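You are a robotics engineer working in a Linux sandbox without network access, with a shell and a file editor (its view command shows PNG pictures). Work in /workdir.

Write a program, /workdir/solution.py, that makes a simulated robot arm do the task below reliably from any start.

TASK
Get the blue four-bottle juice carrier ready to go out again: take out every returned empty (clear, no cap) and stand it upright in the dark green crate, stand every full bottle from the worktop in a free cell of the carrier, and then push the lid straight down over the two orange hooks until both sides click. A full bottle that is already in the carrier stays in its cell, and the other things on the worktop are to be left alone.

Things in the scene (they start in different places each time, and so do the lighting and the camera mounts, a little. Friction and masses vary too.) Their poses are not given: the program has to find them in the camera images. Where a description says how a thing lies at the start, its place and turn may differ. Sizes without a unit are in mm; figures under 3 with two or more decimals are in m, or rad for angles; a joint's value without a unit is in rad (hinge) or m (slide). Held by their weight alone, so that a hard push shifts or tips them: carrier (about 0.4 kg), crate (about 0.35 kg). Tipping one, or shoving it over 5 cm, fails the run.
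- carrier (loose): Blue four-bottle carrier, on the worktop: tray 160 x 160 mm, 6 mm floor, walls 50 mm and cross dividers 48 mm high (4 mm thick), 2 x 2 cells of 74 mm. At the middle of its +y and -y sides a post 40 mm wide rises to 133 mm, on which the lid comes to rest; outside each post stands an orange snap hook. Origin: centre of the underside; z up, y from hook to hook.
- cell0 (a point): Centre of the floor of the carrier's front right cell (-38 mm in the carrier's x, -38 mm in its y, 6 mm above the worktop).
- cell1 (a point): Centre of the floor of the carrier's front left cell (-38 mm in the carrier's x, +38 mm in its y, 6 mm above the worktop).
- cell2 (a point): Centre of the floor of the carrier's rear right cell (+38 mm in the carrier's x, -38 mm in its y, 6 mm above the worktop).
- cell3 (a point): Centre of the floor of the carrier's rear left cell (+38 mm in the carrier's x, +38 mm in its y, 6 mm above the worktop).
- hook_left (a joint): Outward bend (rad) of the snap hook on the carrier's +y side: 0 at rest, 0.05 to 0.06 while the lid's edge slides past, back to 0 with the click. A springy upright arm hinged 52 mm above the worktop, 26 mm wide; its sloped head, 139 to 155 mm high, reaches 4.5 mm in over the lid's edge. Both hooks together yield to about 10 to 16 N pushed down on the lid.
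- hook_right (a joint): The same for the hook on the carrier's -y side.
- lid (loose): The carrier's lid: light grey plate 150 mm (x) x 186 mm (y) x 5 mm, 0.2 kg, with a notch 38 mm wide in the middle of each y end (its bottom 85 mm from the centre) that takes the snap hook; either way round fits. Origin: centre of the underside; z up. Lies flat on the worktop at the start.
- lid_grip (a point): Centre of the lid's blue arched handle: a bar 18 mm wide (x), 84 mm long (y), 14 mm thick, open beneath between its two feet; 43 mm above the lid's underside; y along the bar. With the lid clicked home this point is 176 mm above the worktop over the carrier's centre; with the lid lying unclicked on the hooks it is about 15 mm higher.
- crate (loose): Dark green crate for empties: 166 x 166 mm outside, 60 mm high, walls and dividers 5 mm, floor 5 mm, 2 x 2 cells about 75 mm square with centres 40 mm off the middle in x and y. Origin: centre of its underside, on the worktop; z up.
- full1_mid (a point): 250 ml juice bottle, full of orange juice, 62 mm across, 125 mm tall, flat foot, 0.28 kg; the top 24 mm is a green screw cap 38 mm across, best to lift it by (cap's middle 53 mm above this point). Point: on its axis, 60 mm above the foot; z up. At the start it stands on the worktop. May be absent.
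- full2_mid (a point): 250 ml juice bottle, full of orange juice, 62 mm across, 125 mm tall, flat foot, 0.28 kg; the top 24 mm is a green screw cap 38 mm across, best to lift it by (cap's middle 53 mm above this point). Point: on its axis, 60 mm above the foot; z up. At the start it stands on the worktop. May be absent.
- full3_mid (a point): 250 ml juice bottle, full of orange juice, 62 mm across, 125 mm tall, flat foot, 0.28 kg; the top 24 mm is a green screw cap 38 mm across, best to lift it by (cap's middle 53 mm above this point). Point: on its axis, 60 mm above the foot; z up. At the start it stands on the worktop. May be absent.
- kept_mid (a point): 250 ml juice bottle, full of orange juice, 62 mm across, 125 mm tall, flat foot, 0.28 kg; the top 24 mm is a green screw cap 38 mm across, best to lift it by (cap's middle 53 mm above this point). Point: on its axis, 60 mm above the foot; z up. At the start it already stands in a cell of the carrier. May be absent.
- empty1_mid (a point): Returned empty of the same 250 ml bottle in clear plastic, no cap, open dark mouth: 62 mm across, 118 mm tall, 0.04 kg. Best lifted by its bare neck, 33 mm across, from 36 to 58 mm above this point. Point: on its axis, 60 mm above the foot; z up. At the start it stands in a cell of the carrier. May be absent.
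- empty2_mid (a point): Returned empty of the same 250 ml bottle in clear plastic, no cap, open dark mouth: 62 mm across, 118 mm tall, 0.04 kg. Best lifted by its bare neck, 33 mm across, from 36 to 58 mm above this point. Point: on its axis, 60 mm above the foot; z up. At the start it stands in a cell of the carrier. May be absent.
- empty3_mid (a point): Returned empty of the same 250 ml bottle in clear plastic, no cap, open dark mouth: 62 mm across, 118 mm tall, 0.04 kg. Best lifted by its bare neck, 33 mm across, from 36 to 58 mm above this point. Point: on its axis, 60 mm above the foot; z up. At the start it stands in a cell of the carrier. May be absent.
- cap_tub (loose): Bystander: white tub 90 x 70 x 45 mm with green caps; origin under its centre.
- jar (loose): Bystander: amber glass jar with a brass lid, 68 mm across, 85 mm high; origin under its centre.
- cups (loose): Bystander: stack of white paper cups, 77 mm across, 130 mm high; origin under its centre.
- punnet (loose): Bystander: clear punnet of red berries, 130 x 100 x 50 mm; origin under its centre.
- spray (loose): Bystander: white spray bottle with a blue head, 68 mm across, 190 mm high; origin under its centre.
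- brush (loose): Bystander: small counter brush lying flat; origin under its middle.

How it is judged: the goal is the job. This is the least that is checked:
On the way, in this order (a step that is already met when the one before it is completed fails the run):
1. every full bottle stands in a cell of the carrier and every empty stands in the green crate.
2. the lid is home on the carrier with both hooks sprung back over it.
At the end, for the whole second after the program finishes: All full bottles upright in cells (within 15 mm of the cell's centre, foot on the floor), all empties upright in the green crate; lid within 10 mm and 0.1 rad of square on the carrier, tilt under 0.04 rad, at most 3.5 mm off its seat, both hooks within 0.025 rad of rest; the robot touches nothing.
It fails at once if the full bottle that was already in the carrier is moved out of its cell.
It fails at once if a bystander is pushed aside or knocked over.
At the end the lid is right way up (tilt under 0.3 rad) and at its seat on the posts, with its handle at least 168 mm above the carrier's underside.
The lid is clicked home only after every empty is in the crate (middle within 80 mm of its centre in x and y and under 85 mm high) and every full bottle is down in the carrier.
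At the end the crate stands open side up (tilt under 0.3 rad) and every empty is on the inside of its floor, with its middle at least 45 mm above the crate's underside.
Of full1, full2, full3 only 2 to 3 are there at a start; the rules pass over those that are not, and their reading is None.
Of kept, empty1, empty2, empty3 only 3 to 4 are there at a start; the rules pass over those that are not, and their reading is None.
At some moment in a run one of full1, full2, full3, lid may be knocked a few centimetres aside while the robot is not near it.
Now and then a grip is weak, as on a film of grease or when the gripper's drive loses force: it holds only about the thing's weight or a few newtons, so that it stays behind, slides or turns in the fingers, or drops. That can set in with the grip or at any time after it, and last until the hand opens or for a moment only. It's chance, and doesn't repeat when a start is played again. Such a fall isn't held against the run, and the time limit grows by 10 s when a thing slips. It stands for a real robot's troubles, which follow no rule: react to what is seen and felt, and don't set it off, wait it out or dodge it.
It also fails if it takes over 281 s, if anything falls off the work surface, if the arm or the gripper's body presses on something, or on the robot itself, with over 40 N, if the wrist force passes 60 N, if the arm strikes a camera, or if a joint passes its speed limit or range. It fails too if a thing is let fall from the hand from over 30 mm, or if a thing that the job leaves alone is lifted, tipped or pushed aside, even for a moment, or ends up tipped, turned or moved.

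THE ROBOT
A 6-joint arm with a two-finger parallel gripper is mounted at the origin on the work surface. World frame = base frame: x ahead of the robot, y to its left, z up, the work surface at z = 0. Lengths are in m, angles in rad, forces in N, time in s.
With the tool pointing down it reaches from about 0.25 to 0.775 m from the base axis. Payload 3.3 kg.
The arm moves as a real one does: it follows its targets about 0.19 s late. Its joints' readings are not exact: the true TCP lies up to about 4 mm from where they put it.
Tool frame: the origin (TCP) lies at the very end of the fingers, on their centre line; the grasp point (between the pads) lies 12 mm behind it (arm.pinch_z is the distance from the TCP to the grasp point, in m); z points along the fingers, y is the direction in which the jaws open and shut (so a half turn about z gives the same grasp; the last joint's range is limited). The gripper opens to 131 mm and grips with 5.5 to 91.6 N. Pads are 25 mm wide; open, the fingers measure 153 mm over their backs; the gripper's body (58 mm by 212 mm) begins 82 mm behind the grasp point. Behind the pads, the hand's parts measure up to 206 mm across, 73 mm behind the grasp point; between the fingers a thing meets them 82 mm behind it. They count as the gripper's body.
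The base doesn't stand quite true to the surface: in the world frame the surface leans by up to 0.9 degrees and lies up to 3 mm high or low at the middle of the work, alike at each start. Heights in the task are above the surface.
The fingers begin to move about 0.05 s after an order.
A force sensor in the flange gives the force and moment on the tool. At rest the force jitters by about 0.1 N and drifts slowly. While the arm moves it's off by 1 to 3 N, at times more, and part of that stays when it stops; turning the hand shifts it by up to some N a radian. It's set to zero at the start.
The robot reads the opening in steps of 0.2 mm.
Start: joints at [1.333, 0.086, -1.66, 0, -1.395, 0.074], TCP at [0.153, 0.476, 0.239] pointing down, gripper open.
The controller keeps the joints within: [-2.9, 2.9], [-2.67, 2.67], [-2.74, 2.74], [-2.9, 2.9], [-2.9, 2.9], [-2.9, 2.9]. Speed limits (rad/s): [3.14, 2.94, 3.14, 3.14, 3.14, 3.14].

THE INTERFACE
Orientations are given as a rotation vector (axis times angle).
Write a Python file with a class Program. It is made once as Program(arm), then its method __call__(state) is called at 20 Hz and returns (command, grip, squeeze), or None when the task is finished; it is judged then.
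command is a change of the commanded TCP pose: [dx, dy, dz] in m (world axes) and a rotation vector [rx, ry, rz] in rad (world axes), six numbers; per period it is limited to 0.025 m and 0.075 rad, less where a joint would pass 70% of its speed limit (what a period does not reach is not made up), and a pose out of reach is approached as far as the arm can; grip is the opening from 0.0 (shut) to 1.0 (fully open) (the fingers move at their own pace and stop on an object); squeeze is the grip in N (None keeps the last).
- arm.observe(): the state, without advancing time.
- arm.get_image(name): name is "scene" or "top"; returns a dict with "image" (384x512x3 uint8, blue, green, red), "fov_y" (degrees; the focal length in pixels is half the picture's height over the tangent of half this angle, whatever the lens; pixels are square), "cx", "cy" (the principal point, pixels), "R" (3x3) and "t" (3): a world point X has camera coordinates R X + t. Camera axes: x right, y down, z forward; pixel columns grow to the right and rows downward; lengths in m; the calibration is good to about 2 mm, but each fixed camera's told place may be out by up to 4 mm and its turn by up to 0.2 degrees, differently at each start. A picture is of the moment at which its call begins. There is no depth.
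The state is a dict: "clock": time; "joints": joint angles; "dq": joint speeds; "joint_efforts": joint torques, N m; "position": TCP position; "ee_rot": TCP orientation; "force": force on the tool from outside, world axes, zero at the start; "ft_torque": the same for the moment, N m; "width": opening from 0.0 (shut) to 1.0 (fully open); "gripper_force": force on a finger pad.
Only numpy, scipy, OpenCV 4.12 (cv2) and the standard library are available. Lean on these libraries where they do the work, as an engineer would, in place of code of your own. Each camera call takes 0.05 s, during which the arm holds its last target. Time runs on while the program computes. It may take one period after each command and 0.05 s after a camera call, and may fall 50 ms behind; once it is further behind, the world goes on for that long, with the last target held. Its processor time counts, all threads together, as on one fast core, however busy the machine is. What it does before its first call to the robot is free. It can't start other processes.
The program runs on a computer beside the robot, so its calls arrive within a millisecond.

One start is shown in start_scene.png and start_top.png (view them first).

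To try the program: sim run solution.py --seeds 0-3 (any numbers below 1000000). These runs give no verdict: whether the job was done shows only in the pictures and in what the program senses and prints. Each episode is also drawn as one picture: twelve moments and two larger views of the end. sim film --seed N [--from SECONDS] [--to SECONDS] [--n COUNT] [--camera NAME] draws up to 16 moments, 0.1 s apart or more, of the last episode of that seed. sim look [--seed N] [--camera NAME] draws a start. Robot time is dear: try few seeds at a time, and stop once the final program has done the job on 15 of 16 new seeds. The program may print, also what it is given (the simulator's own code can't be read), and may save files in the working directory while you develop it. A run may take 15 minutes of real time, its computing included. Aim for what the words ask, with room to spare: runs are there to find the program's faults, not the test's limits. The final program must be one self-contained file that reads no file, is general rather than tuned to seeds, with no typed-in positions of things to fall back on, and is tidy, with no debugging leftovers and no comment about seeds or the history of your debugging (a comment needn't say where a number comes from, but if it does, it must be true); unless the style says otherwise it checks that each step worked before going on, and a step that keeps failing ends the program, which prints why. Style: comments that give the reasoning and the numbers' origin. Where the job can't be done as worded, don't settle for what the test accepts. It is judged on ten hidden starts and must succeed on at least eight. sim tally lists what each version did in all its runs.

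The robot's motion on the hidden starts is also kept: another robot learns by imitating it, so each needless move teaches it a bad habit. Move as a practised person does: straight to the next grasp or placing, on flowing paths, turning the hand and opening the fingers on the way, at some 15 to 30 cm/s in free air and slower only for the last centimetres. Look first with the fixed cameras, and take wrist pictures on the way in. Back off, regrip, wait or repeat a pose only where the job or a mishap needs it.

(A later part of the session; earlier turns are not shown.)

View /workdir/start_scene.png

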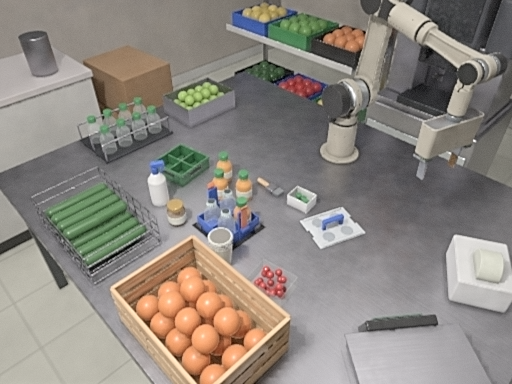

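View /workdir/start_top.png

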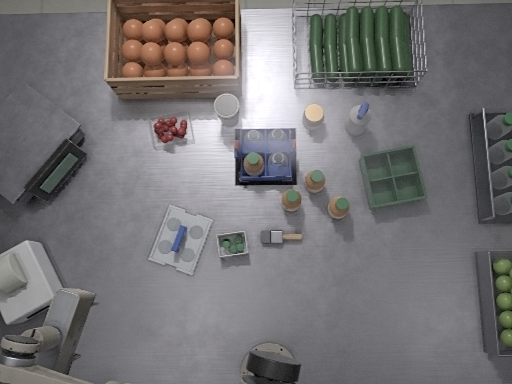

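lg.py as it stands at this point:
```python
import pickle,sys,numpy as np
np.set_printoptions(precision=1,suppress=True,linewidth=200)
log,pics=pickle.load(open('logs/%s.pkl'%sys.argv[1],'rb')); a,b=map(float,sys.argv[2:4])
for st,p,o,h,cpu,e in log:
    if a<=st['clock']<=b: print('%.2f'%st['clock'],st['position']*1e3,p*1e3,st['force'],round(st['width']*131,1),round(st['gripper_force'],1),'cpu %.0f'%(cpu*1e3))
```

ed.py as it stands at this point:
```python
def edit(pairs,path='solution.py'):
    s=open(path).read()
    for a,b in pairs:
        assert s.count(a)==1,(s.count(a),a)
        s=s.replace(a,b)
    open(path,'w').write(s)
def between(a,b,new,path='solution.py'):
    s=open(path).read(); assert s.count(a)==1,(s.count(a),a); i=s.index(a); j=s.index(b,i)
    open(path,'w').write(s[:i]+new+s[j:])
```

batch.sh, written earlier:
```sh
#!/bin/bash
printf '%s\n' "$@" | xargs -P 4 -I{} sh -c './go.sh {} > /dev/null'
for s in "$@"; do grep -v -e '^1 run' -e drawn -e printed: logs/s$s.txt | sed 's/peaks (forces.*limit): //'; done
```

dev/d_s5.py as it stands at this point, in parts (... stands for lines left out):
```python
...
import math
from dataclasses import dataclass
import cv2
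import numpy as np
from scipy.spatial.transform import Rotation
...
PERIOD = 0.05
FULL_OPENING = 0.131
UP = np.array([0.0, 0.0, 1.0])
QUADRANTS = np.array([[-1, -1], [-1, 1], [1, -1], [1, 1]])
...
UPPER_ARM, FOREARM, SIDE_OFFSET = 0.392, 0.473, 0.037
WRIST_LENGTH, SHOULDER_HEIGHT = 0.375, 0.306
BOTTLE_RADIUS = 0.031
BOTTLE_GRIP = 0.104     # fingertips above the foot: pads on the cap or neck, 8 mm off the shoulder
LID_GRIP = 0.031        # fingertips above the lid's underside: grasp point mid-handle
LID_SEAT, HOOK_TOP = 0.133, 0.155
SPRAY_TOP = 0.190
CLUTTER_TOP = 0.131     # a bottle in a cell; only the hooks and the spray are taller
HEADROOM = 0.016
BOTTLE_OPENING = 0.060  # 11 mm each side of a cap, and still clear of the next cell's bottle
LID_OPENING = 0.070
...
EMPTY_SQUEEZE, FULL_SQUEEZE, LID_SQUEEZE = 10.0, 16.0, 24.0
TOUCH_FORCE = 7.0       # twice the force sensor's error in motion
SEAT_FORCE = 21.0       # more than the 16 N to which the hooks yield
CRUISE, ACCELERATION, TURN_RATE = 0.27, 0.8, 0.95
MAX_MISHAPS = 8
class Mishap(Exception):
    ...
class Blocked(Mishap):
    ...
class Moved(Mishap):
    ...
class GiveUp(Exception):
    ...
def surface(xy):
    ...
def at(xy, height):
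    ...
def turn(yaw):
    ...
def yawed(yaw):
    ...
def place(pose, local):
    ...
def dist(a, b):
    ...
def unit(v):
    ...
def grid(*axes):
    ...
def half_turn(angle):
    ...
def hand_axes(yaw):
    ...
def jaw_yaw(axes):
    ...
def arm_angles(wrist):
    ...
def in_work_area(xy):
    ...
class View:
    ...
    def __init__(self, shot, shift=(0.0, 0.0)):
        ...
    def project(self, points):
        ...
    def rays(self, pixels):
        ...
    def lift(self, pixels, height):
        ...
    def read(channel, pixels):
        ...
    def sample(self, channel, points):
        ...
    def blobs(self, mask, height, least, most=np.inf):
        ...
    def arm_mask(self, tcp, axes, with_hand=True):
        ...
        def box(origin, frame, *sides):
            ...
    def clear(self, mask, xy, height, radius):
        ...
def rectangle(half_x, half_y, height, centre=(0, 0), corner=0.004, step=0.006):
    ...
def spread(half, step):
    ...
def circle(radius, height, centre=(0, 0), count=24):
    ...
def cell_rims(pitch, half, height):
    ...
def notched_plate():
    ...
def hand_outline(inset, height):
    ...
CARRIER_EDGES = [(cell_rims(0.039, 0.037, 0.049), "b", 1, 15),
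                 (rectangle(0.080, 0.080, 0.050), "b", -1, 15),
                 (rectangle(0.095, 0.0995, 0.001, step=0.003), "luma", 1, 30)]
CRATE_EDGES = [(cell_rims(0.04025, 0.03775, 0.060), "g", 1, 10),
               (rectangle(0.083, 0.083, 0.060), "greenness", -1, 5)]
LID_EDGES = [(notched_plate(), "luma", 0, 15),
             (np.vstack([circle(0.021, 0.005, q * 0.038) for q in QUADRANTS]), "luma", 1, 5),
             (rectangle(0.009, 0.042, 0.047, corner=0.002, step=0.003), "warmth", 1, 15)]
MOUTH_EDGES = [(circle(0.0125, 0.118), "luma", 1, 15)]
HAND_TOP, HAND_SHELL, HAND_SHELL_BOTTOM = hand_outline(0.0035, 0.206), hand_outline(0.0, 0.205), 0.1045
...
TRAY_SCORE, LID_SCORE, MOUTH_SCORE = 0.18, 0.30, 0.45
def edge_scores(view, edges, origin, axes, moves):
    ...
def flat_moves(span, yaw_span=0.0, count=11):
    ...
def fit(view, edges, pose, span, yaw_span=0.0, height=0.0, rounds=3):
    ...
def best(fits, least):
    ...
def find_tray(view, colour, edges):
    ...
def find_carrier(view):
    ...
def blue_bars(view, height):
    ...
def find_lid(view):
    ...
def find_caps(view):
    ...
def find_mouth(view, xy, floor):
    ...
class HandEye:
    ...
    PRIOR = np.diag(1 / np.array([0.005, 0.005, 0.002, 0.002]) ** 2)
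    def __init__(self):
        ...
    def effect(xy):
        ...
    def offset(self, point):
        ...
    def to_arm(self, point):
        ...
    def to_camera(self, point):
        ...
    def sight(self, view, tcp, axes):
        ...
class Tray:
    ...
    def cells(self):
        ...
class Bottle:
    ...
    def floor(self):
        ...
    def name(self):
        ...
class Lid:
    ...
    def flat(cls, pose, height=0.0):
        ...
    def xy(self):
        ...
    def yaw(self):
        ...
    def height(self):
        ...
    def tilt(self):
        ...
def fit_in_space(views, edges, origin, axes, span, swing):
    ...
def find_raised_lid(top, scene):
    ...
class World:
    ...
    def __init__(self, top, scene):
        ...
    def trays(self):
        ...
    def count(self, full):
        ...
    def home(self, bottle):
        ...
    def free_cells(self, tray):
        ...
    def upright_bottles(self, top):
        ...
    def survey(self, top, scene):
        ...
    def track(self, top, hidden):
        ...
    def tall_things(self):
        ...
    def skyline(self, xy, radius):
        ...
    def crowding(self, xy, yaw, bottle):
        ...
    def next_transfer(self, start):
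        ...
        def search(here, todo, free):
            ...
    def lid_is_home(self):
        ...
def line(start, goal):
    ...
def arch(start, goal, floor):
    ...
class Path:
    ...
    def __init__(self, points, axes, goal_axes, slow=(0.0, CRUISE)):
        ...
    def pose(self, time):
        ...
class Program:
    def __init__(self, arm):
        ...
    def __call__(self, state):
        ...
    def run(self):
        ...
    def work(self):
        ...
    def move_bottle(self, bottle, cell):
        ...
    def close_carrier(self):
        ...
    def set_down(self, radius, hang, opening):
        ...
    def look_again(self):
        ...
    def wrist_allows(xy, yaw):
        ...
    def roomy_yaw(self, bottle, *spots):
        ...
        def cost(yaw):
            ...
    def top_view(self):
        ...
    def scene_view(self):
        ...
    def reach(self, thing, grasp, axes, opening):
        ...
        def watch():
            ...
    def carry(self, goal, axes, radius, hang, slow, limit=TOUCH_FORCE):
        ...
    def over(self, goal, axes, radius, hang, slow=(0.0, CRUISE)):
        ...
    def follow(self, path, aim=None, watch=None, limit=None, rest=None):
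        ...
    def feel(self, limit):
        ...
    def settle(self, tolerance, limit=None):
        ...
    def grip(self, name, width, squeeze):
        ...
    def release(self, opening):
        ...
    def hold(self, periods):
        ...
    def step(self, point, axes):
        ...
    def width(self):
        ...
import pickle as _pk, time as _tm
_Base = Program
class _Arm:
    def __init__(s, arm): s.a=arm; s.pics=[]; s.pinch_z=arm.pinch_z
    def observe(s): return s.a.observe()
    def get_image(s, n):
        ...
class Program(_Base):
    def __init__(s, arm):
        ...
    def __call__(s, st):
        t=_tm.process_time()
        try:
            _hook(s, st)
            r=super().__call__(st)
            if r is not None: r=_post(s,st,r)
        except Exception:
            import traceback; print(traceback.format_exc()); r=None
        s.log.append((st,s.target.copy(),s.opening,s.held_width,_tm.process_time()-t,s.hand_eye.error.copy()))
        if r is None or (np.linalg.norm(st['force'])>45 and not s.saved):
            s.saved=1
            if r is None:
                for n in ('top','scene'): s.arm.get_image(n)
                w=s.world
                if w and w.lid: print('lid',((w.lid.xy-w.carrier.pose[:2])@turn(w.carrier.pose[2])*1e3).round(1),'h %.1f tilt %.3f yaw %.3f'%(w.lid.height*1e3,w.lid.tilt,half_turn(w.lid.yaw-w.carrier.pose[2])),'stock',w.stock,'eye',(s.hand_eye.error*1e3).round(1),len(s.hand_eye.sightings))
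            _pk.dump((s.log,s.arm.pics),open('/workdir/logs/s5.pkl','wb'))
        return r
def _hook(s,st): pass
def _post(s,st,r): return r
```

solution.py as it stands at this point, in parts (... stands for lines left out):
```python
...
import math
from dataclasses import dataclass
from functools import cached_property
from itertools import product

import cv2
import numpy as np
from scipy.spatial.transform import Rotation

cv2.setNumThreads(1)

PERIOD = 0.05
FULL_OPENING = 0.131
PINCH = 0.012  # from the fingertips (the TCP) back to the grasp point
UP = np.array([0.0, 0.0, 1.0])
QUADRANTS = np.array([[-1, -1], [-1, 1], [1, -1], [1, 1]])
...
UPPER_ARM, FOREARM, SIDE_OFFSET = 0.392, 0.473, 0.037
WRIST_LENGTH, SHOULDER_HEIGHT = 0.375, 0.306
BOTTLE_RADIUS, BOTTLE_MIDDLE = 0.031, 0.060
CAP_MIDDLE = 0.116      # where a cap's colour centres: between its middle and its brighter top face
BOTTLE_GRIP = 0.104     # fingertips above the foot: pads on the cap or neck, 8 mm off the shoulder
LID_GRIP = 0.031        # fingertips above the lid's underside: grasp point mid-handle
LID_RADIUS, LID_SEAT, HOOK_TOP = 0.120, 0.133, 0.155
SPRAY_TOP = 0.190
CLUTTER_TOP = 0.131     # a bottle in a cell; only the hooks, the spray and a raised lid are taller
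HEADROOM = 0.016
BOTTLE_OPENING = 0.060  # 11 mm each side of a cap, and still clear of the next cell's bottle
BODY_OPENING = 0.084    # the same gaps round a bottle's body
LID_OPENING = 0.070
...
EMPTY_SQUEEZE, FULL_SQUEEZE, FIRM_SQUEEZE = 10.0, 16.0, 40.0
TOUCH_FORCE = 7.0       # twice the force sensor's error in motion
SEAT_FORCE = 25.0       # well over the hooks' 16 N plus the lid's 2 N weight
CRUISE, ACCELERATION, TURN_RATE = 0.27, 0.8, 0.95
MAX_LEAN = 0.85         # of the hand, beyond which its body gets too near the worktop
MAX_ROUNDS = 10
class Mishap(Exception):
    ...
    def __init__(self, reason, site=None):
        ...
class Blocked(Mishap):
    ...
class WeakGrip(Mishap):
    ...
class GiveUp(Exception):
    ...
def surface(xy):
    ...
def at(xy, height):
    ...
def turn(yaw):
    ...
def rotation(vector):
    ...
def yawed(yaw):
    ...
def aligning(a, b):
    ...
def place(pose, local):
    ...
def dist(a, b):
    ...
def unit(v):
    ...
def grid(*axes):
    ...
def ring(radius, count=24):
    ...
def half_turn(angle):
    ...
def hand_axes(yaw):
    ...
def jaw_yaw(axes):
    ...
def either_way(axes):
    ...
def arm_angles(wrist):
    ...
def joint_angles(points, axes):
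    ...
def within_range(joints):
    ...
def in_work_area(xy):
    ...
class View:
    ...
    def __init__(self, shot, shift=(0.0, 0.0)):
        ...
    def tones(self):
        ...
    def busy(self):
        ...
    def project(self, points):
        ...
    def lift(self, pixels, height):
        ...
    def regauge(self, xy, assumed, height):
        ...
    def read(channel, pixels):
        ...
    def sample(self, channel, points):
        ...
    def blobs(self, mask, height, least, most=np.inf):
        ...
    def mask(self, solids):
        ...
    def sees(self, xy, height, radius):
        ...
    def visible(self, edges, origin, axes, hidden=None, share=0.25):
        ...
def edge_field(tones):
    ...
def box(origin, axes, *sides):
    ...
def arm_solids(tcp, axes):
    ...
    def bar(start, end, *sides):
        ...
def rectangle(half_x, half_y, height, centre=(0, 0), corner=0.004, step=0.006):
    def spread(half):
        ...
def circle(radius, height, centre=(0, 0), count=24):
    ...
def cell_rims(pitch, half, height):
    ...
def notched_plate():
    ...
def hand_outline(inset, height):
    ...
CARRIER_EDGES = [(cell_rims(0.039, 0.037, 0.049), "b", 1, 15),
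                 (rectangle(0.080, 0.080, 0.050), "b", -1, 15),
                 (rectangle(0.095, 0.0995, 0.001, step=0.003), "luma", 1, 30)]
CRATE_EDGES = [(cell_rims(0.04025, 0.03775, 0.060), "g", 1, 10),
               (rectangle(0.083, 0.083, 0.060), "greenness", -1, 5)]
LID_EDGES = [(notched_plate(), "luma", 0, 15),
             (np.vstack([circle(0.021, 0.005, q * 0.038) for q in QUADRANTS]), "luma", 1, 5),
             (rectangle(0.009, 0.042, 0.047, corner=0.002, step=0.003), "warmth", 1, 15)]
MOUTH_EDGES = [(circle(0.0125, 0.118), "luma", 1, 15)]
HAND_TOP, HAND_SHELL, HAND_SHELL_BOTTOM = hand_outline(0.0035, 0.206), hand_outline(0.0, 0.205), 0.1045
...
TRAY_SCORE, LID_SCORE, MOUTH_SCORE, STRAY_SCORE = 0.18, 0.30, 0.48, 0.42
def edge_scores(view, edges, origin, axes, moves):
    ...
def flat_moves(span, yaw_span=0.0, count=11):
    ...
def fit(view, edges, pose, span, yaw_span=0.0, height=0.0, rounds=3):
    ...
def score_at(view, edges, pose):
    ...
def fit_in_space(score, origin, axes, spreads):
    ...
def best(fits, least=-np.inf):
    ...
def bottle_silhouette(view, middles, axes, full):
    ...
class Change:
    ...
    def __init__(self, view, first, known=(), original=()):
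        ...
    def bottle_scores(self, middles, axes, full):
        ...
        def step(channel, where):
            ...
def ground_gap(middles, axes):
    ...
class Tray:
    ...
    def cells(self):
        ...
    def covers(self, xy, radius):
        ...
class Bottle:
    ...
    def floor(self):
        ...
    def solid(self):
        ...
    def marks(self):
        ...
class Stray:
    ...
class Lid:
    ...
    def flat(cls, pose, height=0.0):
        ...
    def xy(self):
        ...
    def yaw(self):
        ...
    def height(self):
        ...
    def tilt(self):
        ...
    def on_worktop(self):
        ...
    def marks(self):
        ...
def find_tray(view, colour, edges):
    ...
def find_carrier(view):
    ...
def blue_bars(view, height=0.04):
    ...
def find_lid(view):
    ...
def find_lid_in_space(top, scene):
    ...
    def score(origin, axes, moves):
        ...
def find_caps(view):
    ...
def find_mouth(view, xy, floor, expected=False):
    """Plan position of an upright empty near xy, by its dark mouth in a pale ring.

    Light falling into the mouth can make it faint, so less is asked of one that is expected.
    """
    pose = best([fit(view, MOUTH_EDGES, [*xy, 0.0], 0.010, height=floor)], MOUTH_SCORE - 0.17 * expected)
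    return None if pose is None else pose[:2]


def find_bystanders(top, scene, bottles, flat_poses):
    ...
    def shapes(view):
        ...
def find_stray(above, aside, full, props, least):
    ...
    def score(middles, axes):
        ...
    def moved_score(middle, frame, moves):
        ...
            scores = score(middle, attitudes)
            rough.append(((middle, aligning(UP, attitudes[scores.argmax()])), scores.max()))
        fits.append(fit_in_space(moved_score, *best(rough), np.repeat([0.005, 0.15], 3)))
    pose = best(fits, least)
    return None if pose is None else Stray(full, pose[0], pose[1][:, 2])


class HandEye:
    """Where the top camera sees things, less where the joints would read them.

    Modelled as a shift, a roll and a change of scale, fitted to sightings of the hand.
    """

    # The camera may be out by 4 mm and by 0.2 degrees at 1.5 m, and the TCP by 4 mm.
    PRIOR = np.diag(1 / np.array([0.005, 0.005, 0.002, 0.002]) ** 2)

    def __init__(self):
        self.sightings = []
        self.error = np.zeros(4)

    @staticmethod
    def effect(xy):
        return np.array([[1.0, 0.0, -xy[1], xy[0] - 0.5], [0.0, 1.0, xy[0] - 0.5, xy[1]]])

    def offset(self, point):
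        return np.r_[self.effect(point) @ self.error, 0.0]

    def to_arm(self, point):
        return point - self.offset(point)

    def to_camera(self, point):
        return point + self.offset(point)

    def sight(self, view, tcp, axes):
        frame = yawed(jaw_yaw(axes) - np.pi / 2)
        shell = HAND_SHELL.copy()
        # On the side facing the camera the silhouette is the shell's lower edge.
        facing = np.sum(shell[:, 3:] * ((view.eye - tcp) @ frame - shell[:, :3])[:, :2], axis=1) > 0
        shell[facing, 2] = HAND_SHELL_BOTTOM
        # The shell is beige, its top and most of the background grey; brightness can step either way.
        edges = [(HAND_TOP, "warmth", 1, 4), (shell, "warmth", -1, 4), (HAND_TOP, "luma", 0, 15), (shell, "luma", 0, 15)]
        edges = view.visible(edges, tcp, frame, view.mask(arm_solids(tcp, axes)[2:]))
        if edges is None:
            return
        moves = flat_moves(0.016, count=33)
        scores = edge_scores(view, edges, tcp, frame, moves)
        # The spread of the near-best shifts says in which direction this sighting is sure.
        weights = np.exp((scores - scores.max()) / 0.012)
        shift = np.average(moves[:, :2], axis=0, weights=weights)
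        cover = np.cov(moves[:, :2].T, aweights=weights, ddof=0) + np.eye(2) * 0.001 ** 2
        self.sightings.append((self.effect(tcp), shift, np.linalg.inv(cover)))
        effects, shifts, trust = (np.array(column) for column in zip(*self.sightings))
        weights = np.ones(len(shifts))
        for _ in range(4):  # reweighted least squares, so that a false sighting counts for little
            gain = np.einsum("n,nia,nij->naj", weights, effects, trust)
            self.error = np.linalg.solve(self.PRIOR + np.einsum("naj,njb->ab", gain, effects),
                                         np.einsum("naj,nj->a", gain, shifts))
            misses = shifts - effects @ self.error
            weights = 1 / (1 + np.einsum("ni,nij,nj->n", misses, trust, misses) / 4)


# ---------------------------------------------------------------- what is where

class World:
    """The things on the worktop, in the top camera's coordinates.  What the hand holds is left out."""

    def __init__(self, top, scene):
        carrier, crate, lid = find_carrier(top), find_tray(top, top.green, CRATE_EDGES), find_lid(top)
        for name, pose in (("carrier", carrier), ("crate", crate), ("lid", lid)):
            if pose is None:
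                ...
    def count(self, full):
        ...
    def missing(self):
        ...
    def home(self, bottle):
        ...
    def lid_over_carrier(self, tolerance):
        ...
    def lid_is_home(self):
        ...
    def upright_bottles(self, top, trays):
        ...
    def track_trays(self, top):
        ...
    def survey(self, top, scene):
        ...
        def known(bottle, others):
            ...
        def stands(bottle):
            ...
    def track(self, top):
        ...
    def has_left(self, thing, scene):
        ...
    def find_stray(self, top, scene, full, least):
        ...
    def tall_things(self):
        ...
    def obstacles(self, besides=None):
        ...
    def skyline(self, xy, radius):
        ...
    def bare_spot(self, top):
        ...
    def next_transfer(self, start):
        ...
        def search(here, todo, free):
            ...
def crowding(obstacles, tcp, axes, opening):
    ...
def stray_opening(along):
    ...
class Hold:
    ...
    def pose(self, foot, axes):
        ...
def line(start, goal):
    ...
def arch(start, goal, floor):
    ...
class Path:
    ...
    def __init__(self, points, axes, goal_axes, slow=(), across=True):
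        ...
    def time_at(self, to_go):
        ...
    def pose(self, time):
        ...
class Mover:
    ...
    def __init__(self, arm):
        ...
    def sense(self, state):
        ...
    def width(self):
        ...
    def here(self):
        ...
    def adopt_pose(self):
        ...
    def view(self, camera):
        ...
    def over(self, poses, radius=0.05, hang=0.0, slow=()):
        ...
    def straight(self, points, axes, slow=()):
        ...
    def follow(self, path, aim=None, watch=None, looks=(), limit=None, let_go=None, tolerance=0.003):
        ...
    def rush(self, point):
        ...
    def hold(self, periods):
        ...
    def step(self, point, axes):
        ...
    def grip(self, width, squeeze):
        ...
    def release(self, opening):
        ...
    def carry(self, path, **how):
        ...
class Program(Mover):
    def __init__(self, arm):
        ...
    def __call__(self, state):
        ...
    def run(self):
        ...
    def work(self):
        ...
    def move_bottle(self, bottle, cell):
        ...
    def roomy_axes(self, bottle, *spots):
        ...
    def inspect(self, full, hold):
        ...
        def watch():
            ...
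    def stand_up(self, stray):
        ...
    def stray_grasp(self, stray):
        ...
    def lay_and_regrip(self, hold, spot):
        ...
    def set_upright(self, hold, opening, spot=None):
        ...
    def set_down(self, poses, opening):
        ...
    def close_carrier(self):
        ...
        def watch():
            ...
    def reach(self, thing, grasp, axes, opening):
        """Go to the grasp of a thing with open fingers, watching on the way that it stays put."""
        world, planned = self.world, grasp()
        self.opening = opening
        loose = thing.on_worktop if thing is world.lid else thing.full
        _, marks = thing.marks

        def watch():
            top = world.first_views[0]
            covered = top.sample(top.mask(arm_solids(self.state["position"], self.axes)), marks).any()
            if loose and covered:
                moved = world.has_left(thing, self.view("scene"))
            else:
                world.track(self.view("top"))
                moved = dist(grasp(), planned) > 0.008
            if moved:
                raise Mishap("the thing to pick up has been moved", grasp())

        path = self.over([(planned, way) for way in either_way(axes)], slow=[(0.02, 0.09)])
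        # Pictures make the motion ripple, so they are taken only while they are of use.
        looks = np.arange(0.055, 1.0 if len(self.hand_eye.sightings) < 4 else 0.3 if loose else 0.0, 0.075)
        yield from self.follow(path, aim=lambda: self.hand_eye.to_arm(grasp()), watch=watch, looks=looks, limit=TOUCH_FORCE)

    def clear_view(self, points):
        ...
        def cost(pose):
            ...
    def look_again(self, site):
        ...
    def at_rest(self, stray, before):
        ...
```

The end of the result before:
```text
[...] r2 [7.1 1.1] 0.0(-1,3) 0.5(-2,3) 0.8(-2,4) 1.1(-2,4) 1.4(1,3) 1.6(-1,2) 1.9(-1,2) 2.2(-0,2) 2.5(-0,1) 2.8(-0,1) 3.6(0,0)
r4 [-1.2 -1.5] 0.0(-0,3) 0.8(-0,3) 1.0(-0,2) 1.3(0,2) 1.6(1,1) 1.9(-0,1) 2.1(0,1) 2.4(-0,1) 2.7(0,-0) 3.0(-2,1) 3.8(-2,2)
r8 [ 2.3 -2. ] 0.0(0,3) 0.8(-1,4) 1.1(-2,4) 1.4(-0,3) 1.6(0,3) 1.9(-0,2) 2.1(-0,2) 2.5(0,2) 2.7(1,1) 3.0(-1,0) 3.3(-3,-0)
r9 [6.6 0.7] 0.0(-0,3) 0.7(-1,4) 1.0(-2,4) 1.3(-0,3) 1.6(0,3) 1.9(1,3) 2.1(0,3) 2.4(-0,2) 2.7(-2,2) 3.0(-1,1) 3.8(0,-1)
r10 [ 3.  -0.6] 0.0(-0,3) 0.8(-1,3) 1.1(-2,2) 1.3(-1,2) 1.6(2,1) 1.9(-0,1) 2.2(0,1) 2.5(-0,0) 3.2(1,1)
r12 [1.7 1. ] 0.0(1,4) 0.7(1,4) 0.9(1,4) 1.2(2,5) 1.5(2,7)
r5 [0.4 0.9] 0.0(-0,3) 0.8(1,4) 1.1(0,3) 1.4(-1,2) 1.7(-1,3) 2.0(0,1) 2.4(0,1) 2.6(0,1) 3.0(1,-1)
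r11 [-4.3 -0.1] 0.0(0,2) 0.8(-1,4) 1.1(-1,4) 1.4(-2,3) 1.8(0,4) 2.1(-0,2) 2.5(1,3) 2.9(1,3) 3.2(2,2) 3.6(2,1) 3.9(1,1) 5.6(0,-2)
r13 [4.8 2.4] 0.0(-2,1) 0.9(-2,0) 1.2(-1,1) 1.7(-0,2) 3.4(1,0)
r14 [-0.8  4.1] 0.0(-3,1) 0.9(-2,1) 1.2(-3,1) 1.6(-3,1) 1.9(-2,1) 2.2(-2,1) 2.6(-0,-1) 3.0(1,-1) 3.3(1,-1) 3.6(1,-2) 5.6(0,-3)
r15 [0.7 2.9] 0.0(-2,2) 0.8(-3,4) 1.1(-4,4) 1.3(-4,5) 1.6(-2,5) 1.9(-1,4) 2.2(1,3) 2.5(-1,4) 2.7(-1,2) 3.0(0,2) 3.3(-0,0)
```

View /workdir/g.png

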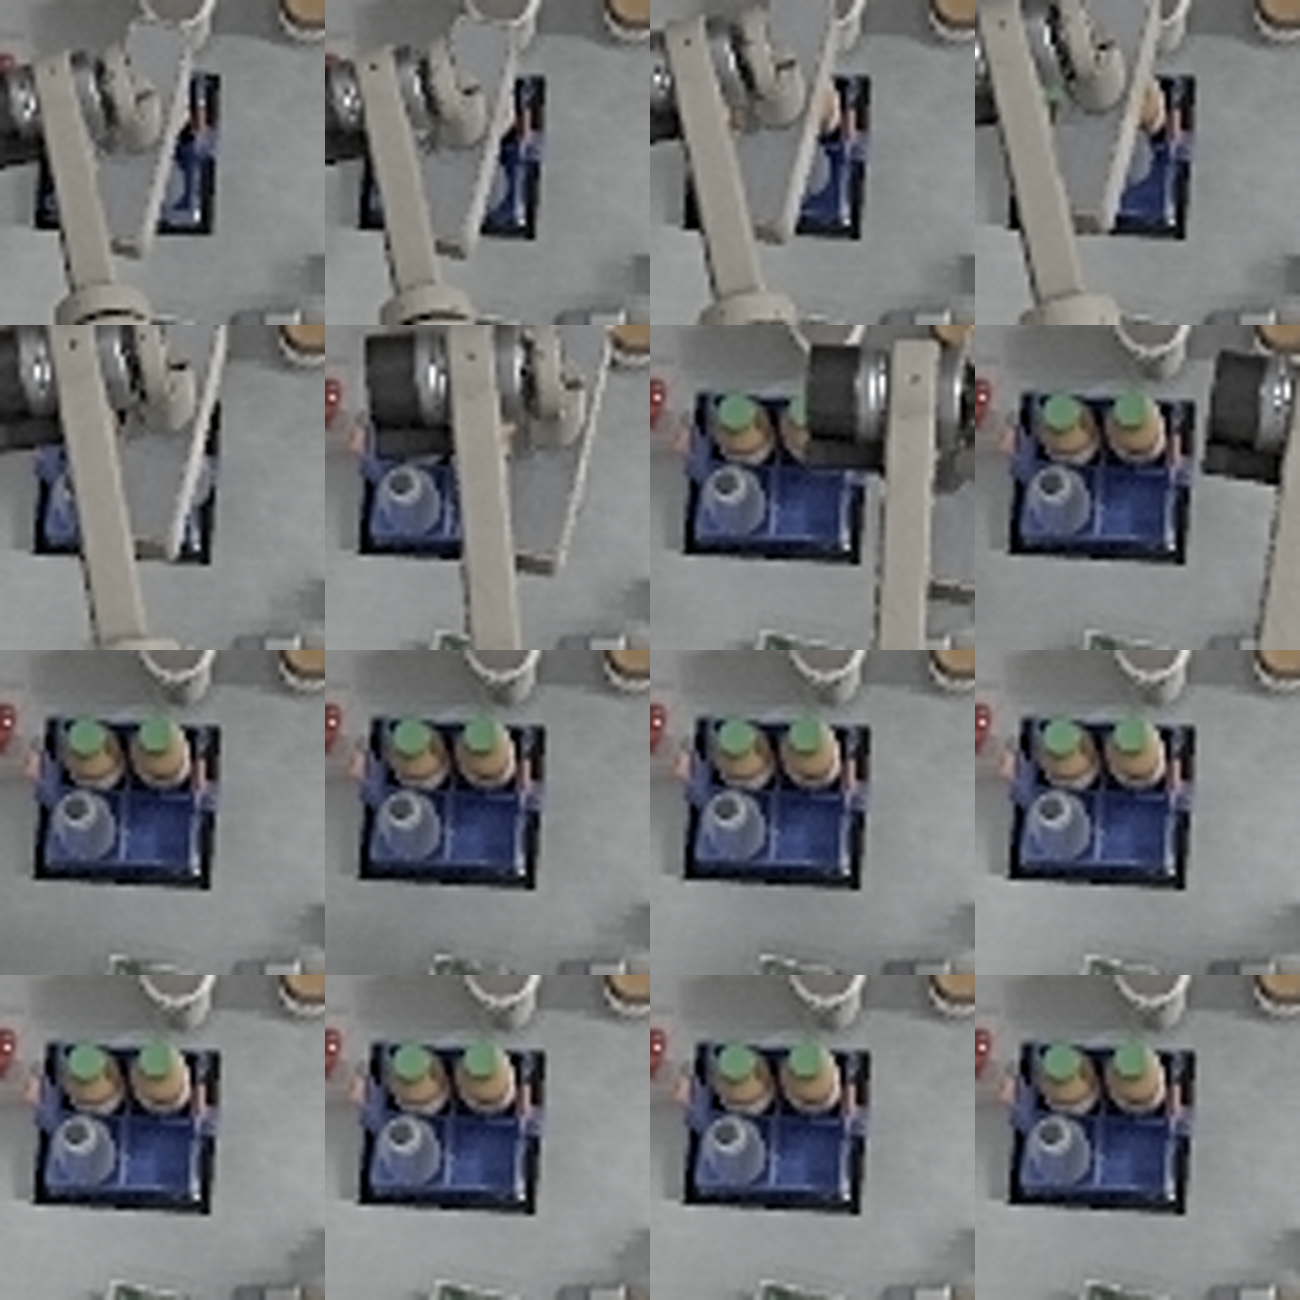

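```bash
cd /workdir && python lg.py r12 14.9 16.45; cat > t27.py <<'E'
from solution import *
import pickle
from scipy.linalg import block_diag
D=pickle.load(open('dev/sight.pkl','rb'))
def old(S,q):
    E=np.array([HandEye.effect(s[1]) for s in S]); Y=np.array([s[3] for s in S]); T=np.array([s[4] for s in S]); w=np.ones(len(S))
    for _ in range(4):
        g=np.einsum("n,nia,nij->naj",w,E,T); e=np.linalg.solve(HandEye.PRIOR+np.einsum("naj,njb->ab",g,E),np.einsum("naj,nj->a",g,Y)); m=Y-E@e; w=1/(1+np.einsum("ni,nij,nj->n",m,T,m)/4)
    return HandEye.effect(q)@e
def gp(a,L,n=1):
    def f(S,q):
        X=np.array([s[1] for s in S]); Y=np.array([s[3] for s in S]); C=np.array([np.linalg.inv(s[4]) for s in S])*n; w=np.ones(len(S))
        k=lambda A:.005**2+a*a*np.exp(-.5*(dist(A[:,None],X)/L)**2)
        for _ in range(3):
            al=np.linalg.solve(np.kron(k(X),np.eye(2))+block_diag(*(C/w[:,None,None])),Y.ravel()).reshape(-1,2); m=Y-k(X)@al; w=1/(1+np.einsum("ni,nij,nj->n",m,np.linalg.inv(C),m)/4)
        return (k(q[None])@al)[0]
    return f
for name,f in [('old',old)]+[((a,L,n),gp(a,L,n)) for a in (.0015,.003) for L in (.15,.3,.5) for n in (1,.4)]:
    R=[];R0=[];R1=[]
    for t,S in D.items():
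        for i,s in enumerate(S):
            if i>3 and s[2]<.1 and s[1][2]<.18:
                e=f(S[:i],s[1])-s[3]; R.append(e)
                if s[0]<14: R0.append(e); R1.append(f(S[:i],s[1])-f(S,s[1]))
    print(name,len(R),(np.sqrt(np.mean(np.square(R),0))*1e3).round(2),'early',(np.sqrt(np.mean(np.square(R0),0))*1e3).round(2),(np.mean(R0,0)*1e3).round(2))
E
python t27.py
```

```text
14.91 [652.4  96.6 118.9] [650.8  96.3 123.5] [-0.3  0.2  0.9] 58.9 0.0 cpu 0
14.96 [651.8  96.6 118.9] [650.8  96.3 127.4] [-0.8 -0.5  0.3] 59.7 0.0 cpu 0
15.01 [650.8  96.5 118.8] [650.8  96.3 133.4] [-0.6 -0.2  0.1] 59.9 0.0 cpu 0
15.06 [649.6  96.3 118.8] [650.8  96.3 141.4] [-0.7 -0.6 -0.4] 60.0 0.0 cpu 0
15.11 [648.4  96.1 119.6] [650.5  96.3 151.3] [-1.2 -0.3 -1.8] 60.0 0.0 cpu 0
15.16 [647.9  96.  122.5] [649.2  96.6 162. ] [-2.5  1.1 -2.3] 60.0 0.0 cpu 0
15.21 [648.1  96.1 128.1] [646.2  97.1 172.4] [-0.5  0.3 -1.7] 60.0 0.0 cpu 0
15.26 [648.6  96.2 136.1] [641.5  98.  181.2] [-0.4  0.4 -0.9] 60.0 0.0 cpu 0
15.31 [648.9  96.3 145.8] [635.1  99.2 187.5] [ 1.   0.4 -1.7] 60.0 0.0 cpu 1
15.36 [648.4  96.4 156.2] [627.  100.7 191.6] [ 0.2  0.1 -0.9] 60.0 0.0 cpu 1
15.41 [646.4  96.9 166.2] [617.6 102.4 193.4] [-0.2  2.   0.2] 60.0 0.0 cpu 0
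15.46 [643.6  97.9 175.9] [607.9 104.2 193.1] [0.5 0.3 0.9] 60.0 0.0 cpu 0
15.51 [639.6  99.4 184.3] [598.8 105.8 190.6] [-0.2  1.1  1. ] 60.0 0.0 cpu 0
15.56 [633.5 100.9 190.2] [591.2 107.2 185.8] [0.1 0.4 0.8] 60.0 0.0 cpu 0
15.61 [625.2 102.4 193.5] [585.3 108.3 178.7] [0.8 0.8 2.1] 60.0 0.0 cpu 0
15.66 [615.2 103.6 194.5] [581.1 109.1 169.4] [-1.  -0.8  3.4] 60.0 0.0 cpu 0
15.71 [606.4 105.  193.4] [578.8 109.5 159. ] [-1.5 -1.3  0.7] 60.0 0.0 cpu 0
15.76 [599.2 106.4 190.2] [577.8 109.7 148.8] [-2.   0.4  0.3] 60.0 0.0 cpu 0
15.81 [593.2 107.6 184.9] [577.7 109.7 140.1] [-1.9 -0.   0.5] 60.0 0.0 cpu 0
15.86 [588.4 108.5 177.7] [577.7 109.7 133.2] [-3.2 -0.4  0.8] 60.0 0.0 cpu 0
15.91 [584.8 109.1 169.3] [577.7 109.7 127.7] [-2.   0.5  0.5] 60.0 0.0 cpu 0
15.96 [582.5 109.5 161.2] [577.7 109.7 123. ] [-1.2 -0.2  2.1] 60.0 0.0 cpu 1
16.01 [581.1 109.7 154.2] [577.7 109.7 118.6] [-0.1  0.5  0.6] 60.0 0.0 cpu 1
16.06 [580.6 109.9 147.6] [577.7 109.7 114.9] [-0.9 -0.6  0.7] 60.0 0.0 cpu 0
16.11 [580.5 110.  140.9] [577.7 109.7 112.2] [-0.1 -0.1  1.3] 60.0 0.0 cpu 0
16.16 [580.2 110.1 134.2] [577.7 109.7 110.8] [-0.1 -0.6  0.4] 60.0 0.0 cpu 1
16.21 [579.6 110.  127.8] [577.7 109.7 110.3] [ 0.  -0.   1.3] 60.0 0.0 cpu 0
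16.26 [578.9 109.9 122.4] [577.7 109.7 110.2] [-1.2  0.5 -0. ] 60.0 0.0 cpu 0
16.31 [578.4 109.8 118.1] [577.7 109.7 110.2] [-1.1 -0.1  0.3] 60.0 0.0 cpu 0
16.36 [578.1 109.7 115.2] [577.7 109.7 110.2] [-0.9  0.2  0.1] 60.0 0.0 cpu 0
16.41 [578.  109.8 113.5] [577.7 109.7 110.2] [-0.9  0.3 -0.1] 60.0 0.0 cpu 0
old 114 [1.88 2.14] early [1.41 2.39] [-0.27  1.63]
(0.0015, 0.15, 1) 114 [1.86 2.  ] early [1.22 2.2 ] [-0.36  1.27]
(0.0015, 0.15, 0.4) 114 [1.87 1.96] early [1.12 2.14] [-0.3   1.04]
(0.0015, 0.3, 1) 114 [1.87 2.02] early [1.24 2.18] [-0.25  1.28]
(0.0015, 0.3, 0.4) 114 [1.88 1.99] early [1.16 2.07] [-0.14  1.05]
(0.0015, 0.5, 1) 114 [1.87 2.09] early [1.32 2.28] [-0.28  1.46]
(0.0015, 0.5, 0.4) 114 [1.89 2.05] early [1.26 2.16] [-0.12  1.24]
(0.003, 0.15, 1) 114 [1.88 1.9 ] early [1.12 2.08] [-0.29  0.82]
(0.003, 0.15, 0.4) 114 [1.9  1.93] early [1.04 2.09] [-0.25  0.69]
(0.003, 0.3, 1) 114 [1.89 1.93] early [1.14 1.98] [-0.12  0.8 ]
(0.003, 0.3, 0.4) 114 [1.92 1.97] early [1.06 1.97] [-0.09  0.63]
(0.003, 0.5, 1) 114 [1.91 1.98] early [1.25 2.04] [-0.04  0.96]
(0.003, 0.5, 0.4) 114 [1.93 2.  ] early [1.22 1.97] [0.07 0.76]
```

```bash
cd /workdir && P=$(sim film --seed 12 --from 13.7 --to 16.7 --n 16 --camera scene | cut -d' ' -f2); python - $P <<'E'
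import cv2,numpy as np,sys
im=cv2.imread(sys.argv[1])
fr=[im[r*225:(r+1)*225,c*300:(c+1)*300] for r in range(4) for c in range(4)]
cr=[cv2.resize(f[100:160,128:188],None,fx=6,fy=6,interpolation=2) for f in fr]
cv2.imwrite('g.png',np.vstack([np.hstack(cr[i:i+4]) for i in (0,4,8,12)]))
E
python lg.py r12 11.3 12.4
```

View /workdir/g.png

```text
11.31 [ 637.1 -105.1  105.4] [ 637.1 -104.8  103.2] [-1.6  0.   0.2] 60.0 0.0 cpu 35
11.41 [ 637.4 -104.9  104.8] [ 637.1 -104.8  103.2] [-1.4 -0.3  0.7] 45.6 0.0 cpu 0
11.46 [ 637.4 -104.8  104.6] [ 637.1 -104.8  103.2] [-0.4 -0.6 -0.2] 37.5 16.0 cpu 0
11.51 [ 637.5 -104.8  104.5] [ 637.1 -104.8  103.5] [-1.6 -0.5  3.4] 37.5 15.9 cpu 7
11.56 [ 637.5 -104.7  104.5] [ 637.1 -104.8  104.4] [-1.5 -0.4  3.5] 37.5 15.9 cpu 0
11.61 [ 637.5 -104.7  104.5] [ 637.1 -104.8  106.6] [-1.4 -0.1  3.4] 37.5 15.9 cpu 0
11.66 [ 637.5 -104.7  104.5] [ 637.1 -104.8  110.5] [-1.3 -0.   3.3] 37.5 15.9 cpu 0
11.71 [ 637.6 -104.6  104.5] [ 637.1 -104.8  116.5] [-1.3 -0.1  3.2] 37.5 15.9 cpu 0
11.76 [ 637.6 -104.6  104.5] [ 637.1 -104.8  124.5] [-1.4 -0.1  3.1] 37.5 15.9 cpu 0
11.81 [ 637.1 -104.6  104.5] [ 637.1 -104.8  134.5] [ 1.  -0.4 -0.2] 37.5 15.9 cpu 1
11.86 [ 635.2 -104.3  105.6] [ 637.1 -104.8  146.2] [-0.9 -0.1 -6.2] 37.5 15.9 cpu 0
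11.91 [ 633.4 -104.1  109.4] [ 637.1 -104.8  159. ] [-1.9  2.  -6.4] 37.5 15.9 cpu 0
11.96 [ 633.4 -104.1  116.5] [ 637.1 -104.8  172.4] [-1.2  0.5 -6.1] 37.5 15.9 cpu 0
12.01 [ 634.4 -104.2  126.5] [ 637.1 -104.8  185.9] [ 0.2 -1.5 -4.5] 37.5 15.9 cpu 0
12.06 [ 635.4 -104.3  138. ] [ 637.1 -104.8  199.4] [-0.8 -1.  -3.3] 37.5 15.9 cpu 0
12.11 [ 636.1 -104.4  150.2] [ 637.1 -104.8  212.9] [-0.8  0.2 -3.5] 37.5 15.9 cpu 0
12.16 [ 636.4 -104.4  162.8] [ 637.1 -104.8  226.4] [ 0.5  0.4 -3.3] 37.5 15.9 cpu 0
12.21 [ 636.7 -104.5  175.8] [ 637.1 -104.8  239.7] [-2.6  0.6 -4.4] 37.5 15.9 cpu 0
12.26 [ 636.9 -104.5  188.9] [ 637.1 -104.8  252.3] [-1.8 -0.7 -2.3] 37.5 15.9 cpu 0
12.31 [ 637.  -104.5  202.2] [ 637.2 -104.1  264. ] [-0.2  0.6 -3. ] 37.5 15.9 cpu 0
12.36 [ 637.2 -104.5  215.5] [ 637.4 -101.2  274.2] [ 0.5 -0.7 -4.5] 37.5 15.9 cpu 0
```

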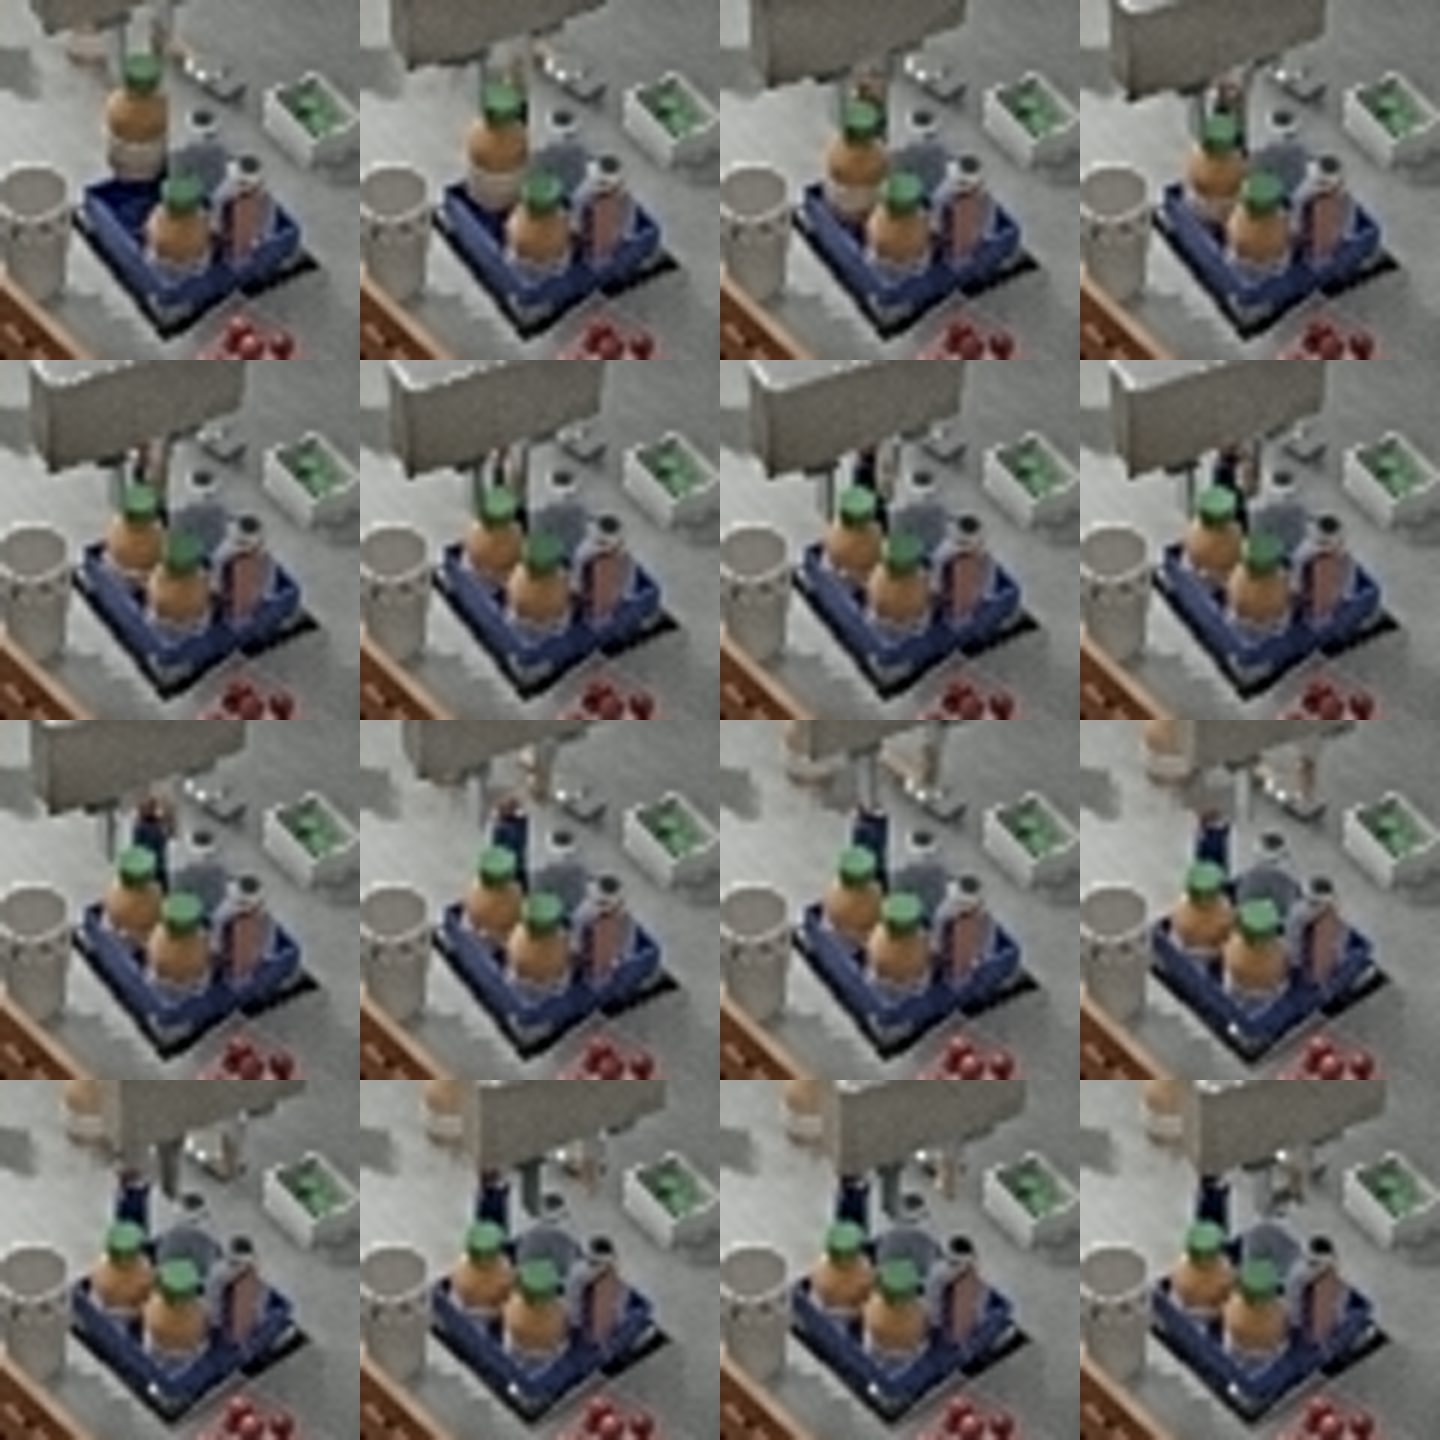

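```bash
cd /workdir && python - <<'E'
from ed import *
between('class HandEye:','    def to_arm(','''class HandEye:
    """Where the top camera sees things, less where the joints would read them.

    A Gaussian process over the worktop, fitted to sightings of the hand.
    """

    def __init__(self):
        self.places, self.shifts, self.covers = np.zeros((0, 2)), [], []
        self.weights = np.zeros((0, 2))

    def kernel(self, points):
        """The camera's error is much the same everywhere; the arm's changes with its pose."""
        return 0.005 ** 2 + 0.003 ** 2 * np.exp(-0.5 * (dist(points[..., None, :], self.places) / 0.3) ** 2)

    def offset(self, point):
        return np.r_[self.kernel(point) @ self.weights, 0.0]

''')
between('        shift = np.average(moves[:, :2]','\n\n# ---------------------------------------------------------------- what is where','''        self.places = np.vstack([self.places, tcp[:2]])
        self.shifts.append(np.average(moves[:, :2], axis=0, weights=weights))
        self.covers.append(np.cov(moves[:, :2].T, aweights=weights, ddof=0) / 2 + np.eye(2) * 0.0007 ** 2)
        kernel, covers, doubt = self.kernel(self.places), np.array(self.covers), 1.0
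        for _ in range(3):  # reweighted, so that a false sighting counts for little
            system = np.kron(kernel, np.eye(2)) + block_diag(*(covers * doubt))
            self.weights = np.linalg.solve(system, np.ravel(self.shifts)).reshape(-1, 2)
            misses = self.shifts - kernel @ self.weights
            doubt = 1 + np.einsum("ni,nij,nj->n", misses, np.linalg.inv(covers), misses)[:, None, None] / 4
''')
edit([('from scipy.spatial','from scipy.linalg import block_diag\nfrom scipy.spatial'),
('len(self.hand_eye.sightings)','len(self.hand_eye.places)'),
('''    pose = best([fit(view, MOUTH_EDGES, [*xy, 0.0], 0.010, height=floor)]''','''    span = 0.010 if floor else 0.035  # only a cell keeps it in place
    pose = best([fit(view, MOUTH_EDGES, [*xy, 0.0], span, height=floor)]'''),
])
E
sed -i 's/s.hand_eye.error.copy()/s.hand_eye.offset(np.array([.55,.05]))/;s/s.hand_eye.error\*1e3/s.hand_eye.offset(np.array([.55,.05]))*1e3/;s/hand_eye.sightings/hand_eye.places/' harness.txt
python - <<'E'
from solution import *
import pickle
log,pics=pickle.load(open('logs/r12.pkl','rb'))
p=[p for p in pics if p[0]=='top' and 28<p[1]['clock']<29][0]; v=View(p[2])
for d in ([0,0],[.02,0],[-.02,.02],[.01,-.03],[.1,.1]):
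    xy=np.array([.243,-.17])+d; print(find_mouth(v,xy,0.,True),fit(v,MOUTH_EDGES,[*xy,0],.035))
print(rotation([l for l in log if l[0]['clock']>26.6][0][0]['ee_rot']).round(2))
E
./batch.sh 16 17 18 19
```

```text
[ 0.24222222 -0.16922222] (array([ 0.24222222, -0.16922222,  0.        ]), np.float32(0.63637304))
[ 0.24277778 -0.16961111] (array([ 0.24277778, -0.16961111,  0.        ]), np.float32(0.6293717))
[ 0.24283333 -0.16983333] (array([ 0.24283333, -0.16983333,  0.        ]), np.float32(0.6363498))
[ 0.2425     -0.16966667] (array([ 0.2425    , -0.16966667,  0.        ]), np.float32(0.63594145))
None (array([ 0.343     , -0.07622222,  0.        ]), np.float32(0.05647883))
[[ 0.2   0.98  0.07]
 [ 0.93 -0.21  0.31]
 [ 0.32  0.   -0.95]]
seed 16: ran (52.24 s, 0.34 s of it while the program computed)
  {'wrist_N': 27.04, 'joint_speed': 0.36}
    10.3 s: the grip has gone weak
    23.8 s: the grip has gone weak
    done: the bottles are exchanged and the lid is seen to be home
    lid [-0.1  0.4] h 131.9 tilt 0.041 yaw 0.008 stock {True: 4, False: 3} eye [-0.2 -4.5  0. ] 22
seed 17: ran (42.98 s, 0.38 s of it while the program computed)
  {'wrist_N': 26.58, 'joint_speed': 0.27}
    done: the bottles are exchanged and the lid is seen to be home
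    lid [ 1.1 -0.1] h 131.2 tilt 0.021 yaw -0.001 stock {True: 2, False: 3} eye [-3.5  4.7  0. ] 27
seed 18: ran (59.05 s, 0.4 s of it while the program computed)
  {'wrist_N': 25.55, 'joint_speed': 0.28}
    19.9 s: the bottle caught on the cell's rim, and is set down to be gripped anew
    done: the bottles are exchanged and the lid is seen to be home
    lid [0.2 1.3] h 131.6 tilt 0.017 yaw -0.000 stock {True: 2, False: 3} eye [1.  2.2 0. ] 32
seed 19: ran (44.67 s, 0.37 s of it while the program computed)
  {'wrist_N': 26.57, 'joint_speed': 0.32}
    done: the bottles are exchanged and the lid is seen to be home
    lid [0.8 2. ] h 131.4 tilt 0.024 yaw 0.005 stock {True: 4, False: 2} eye [1.9 5.4 0. ] 31
```

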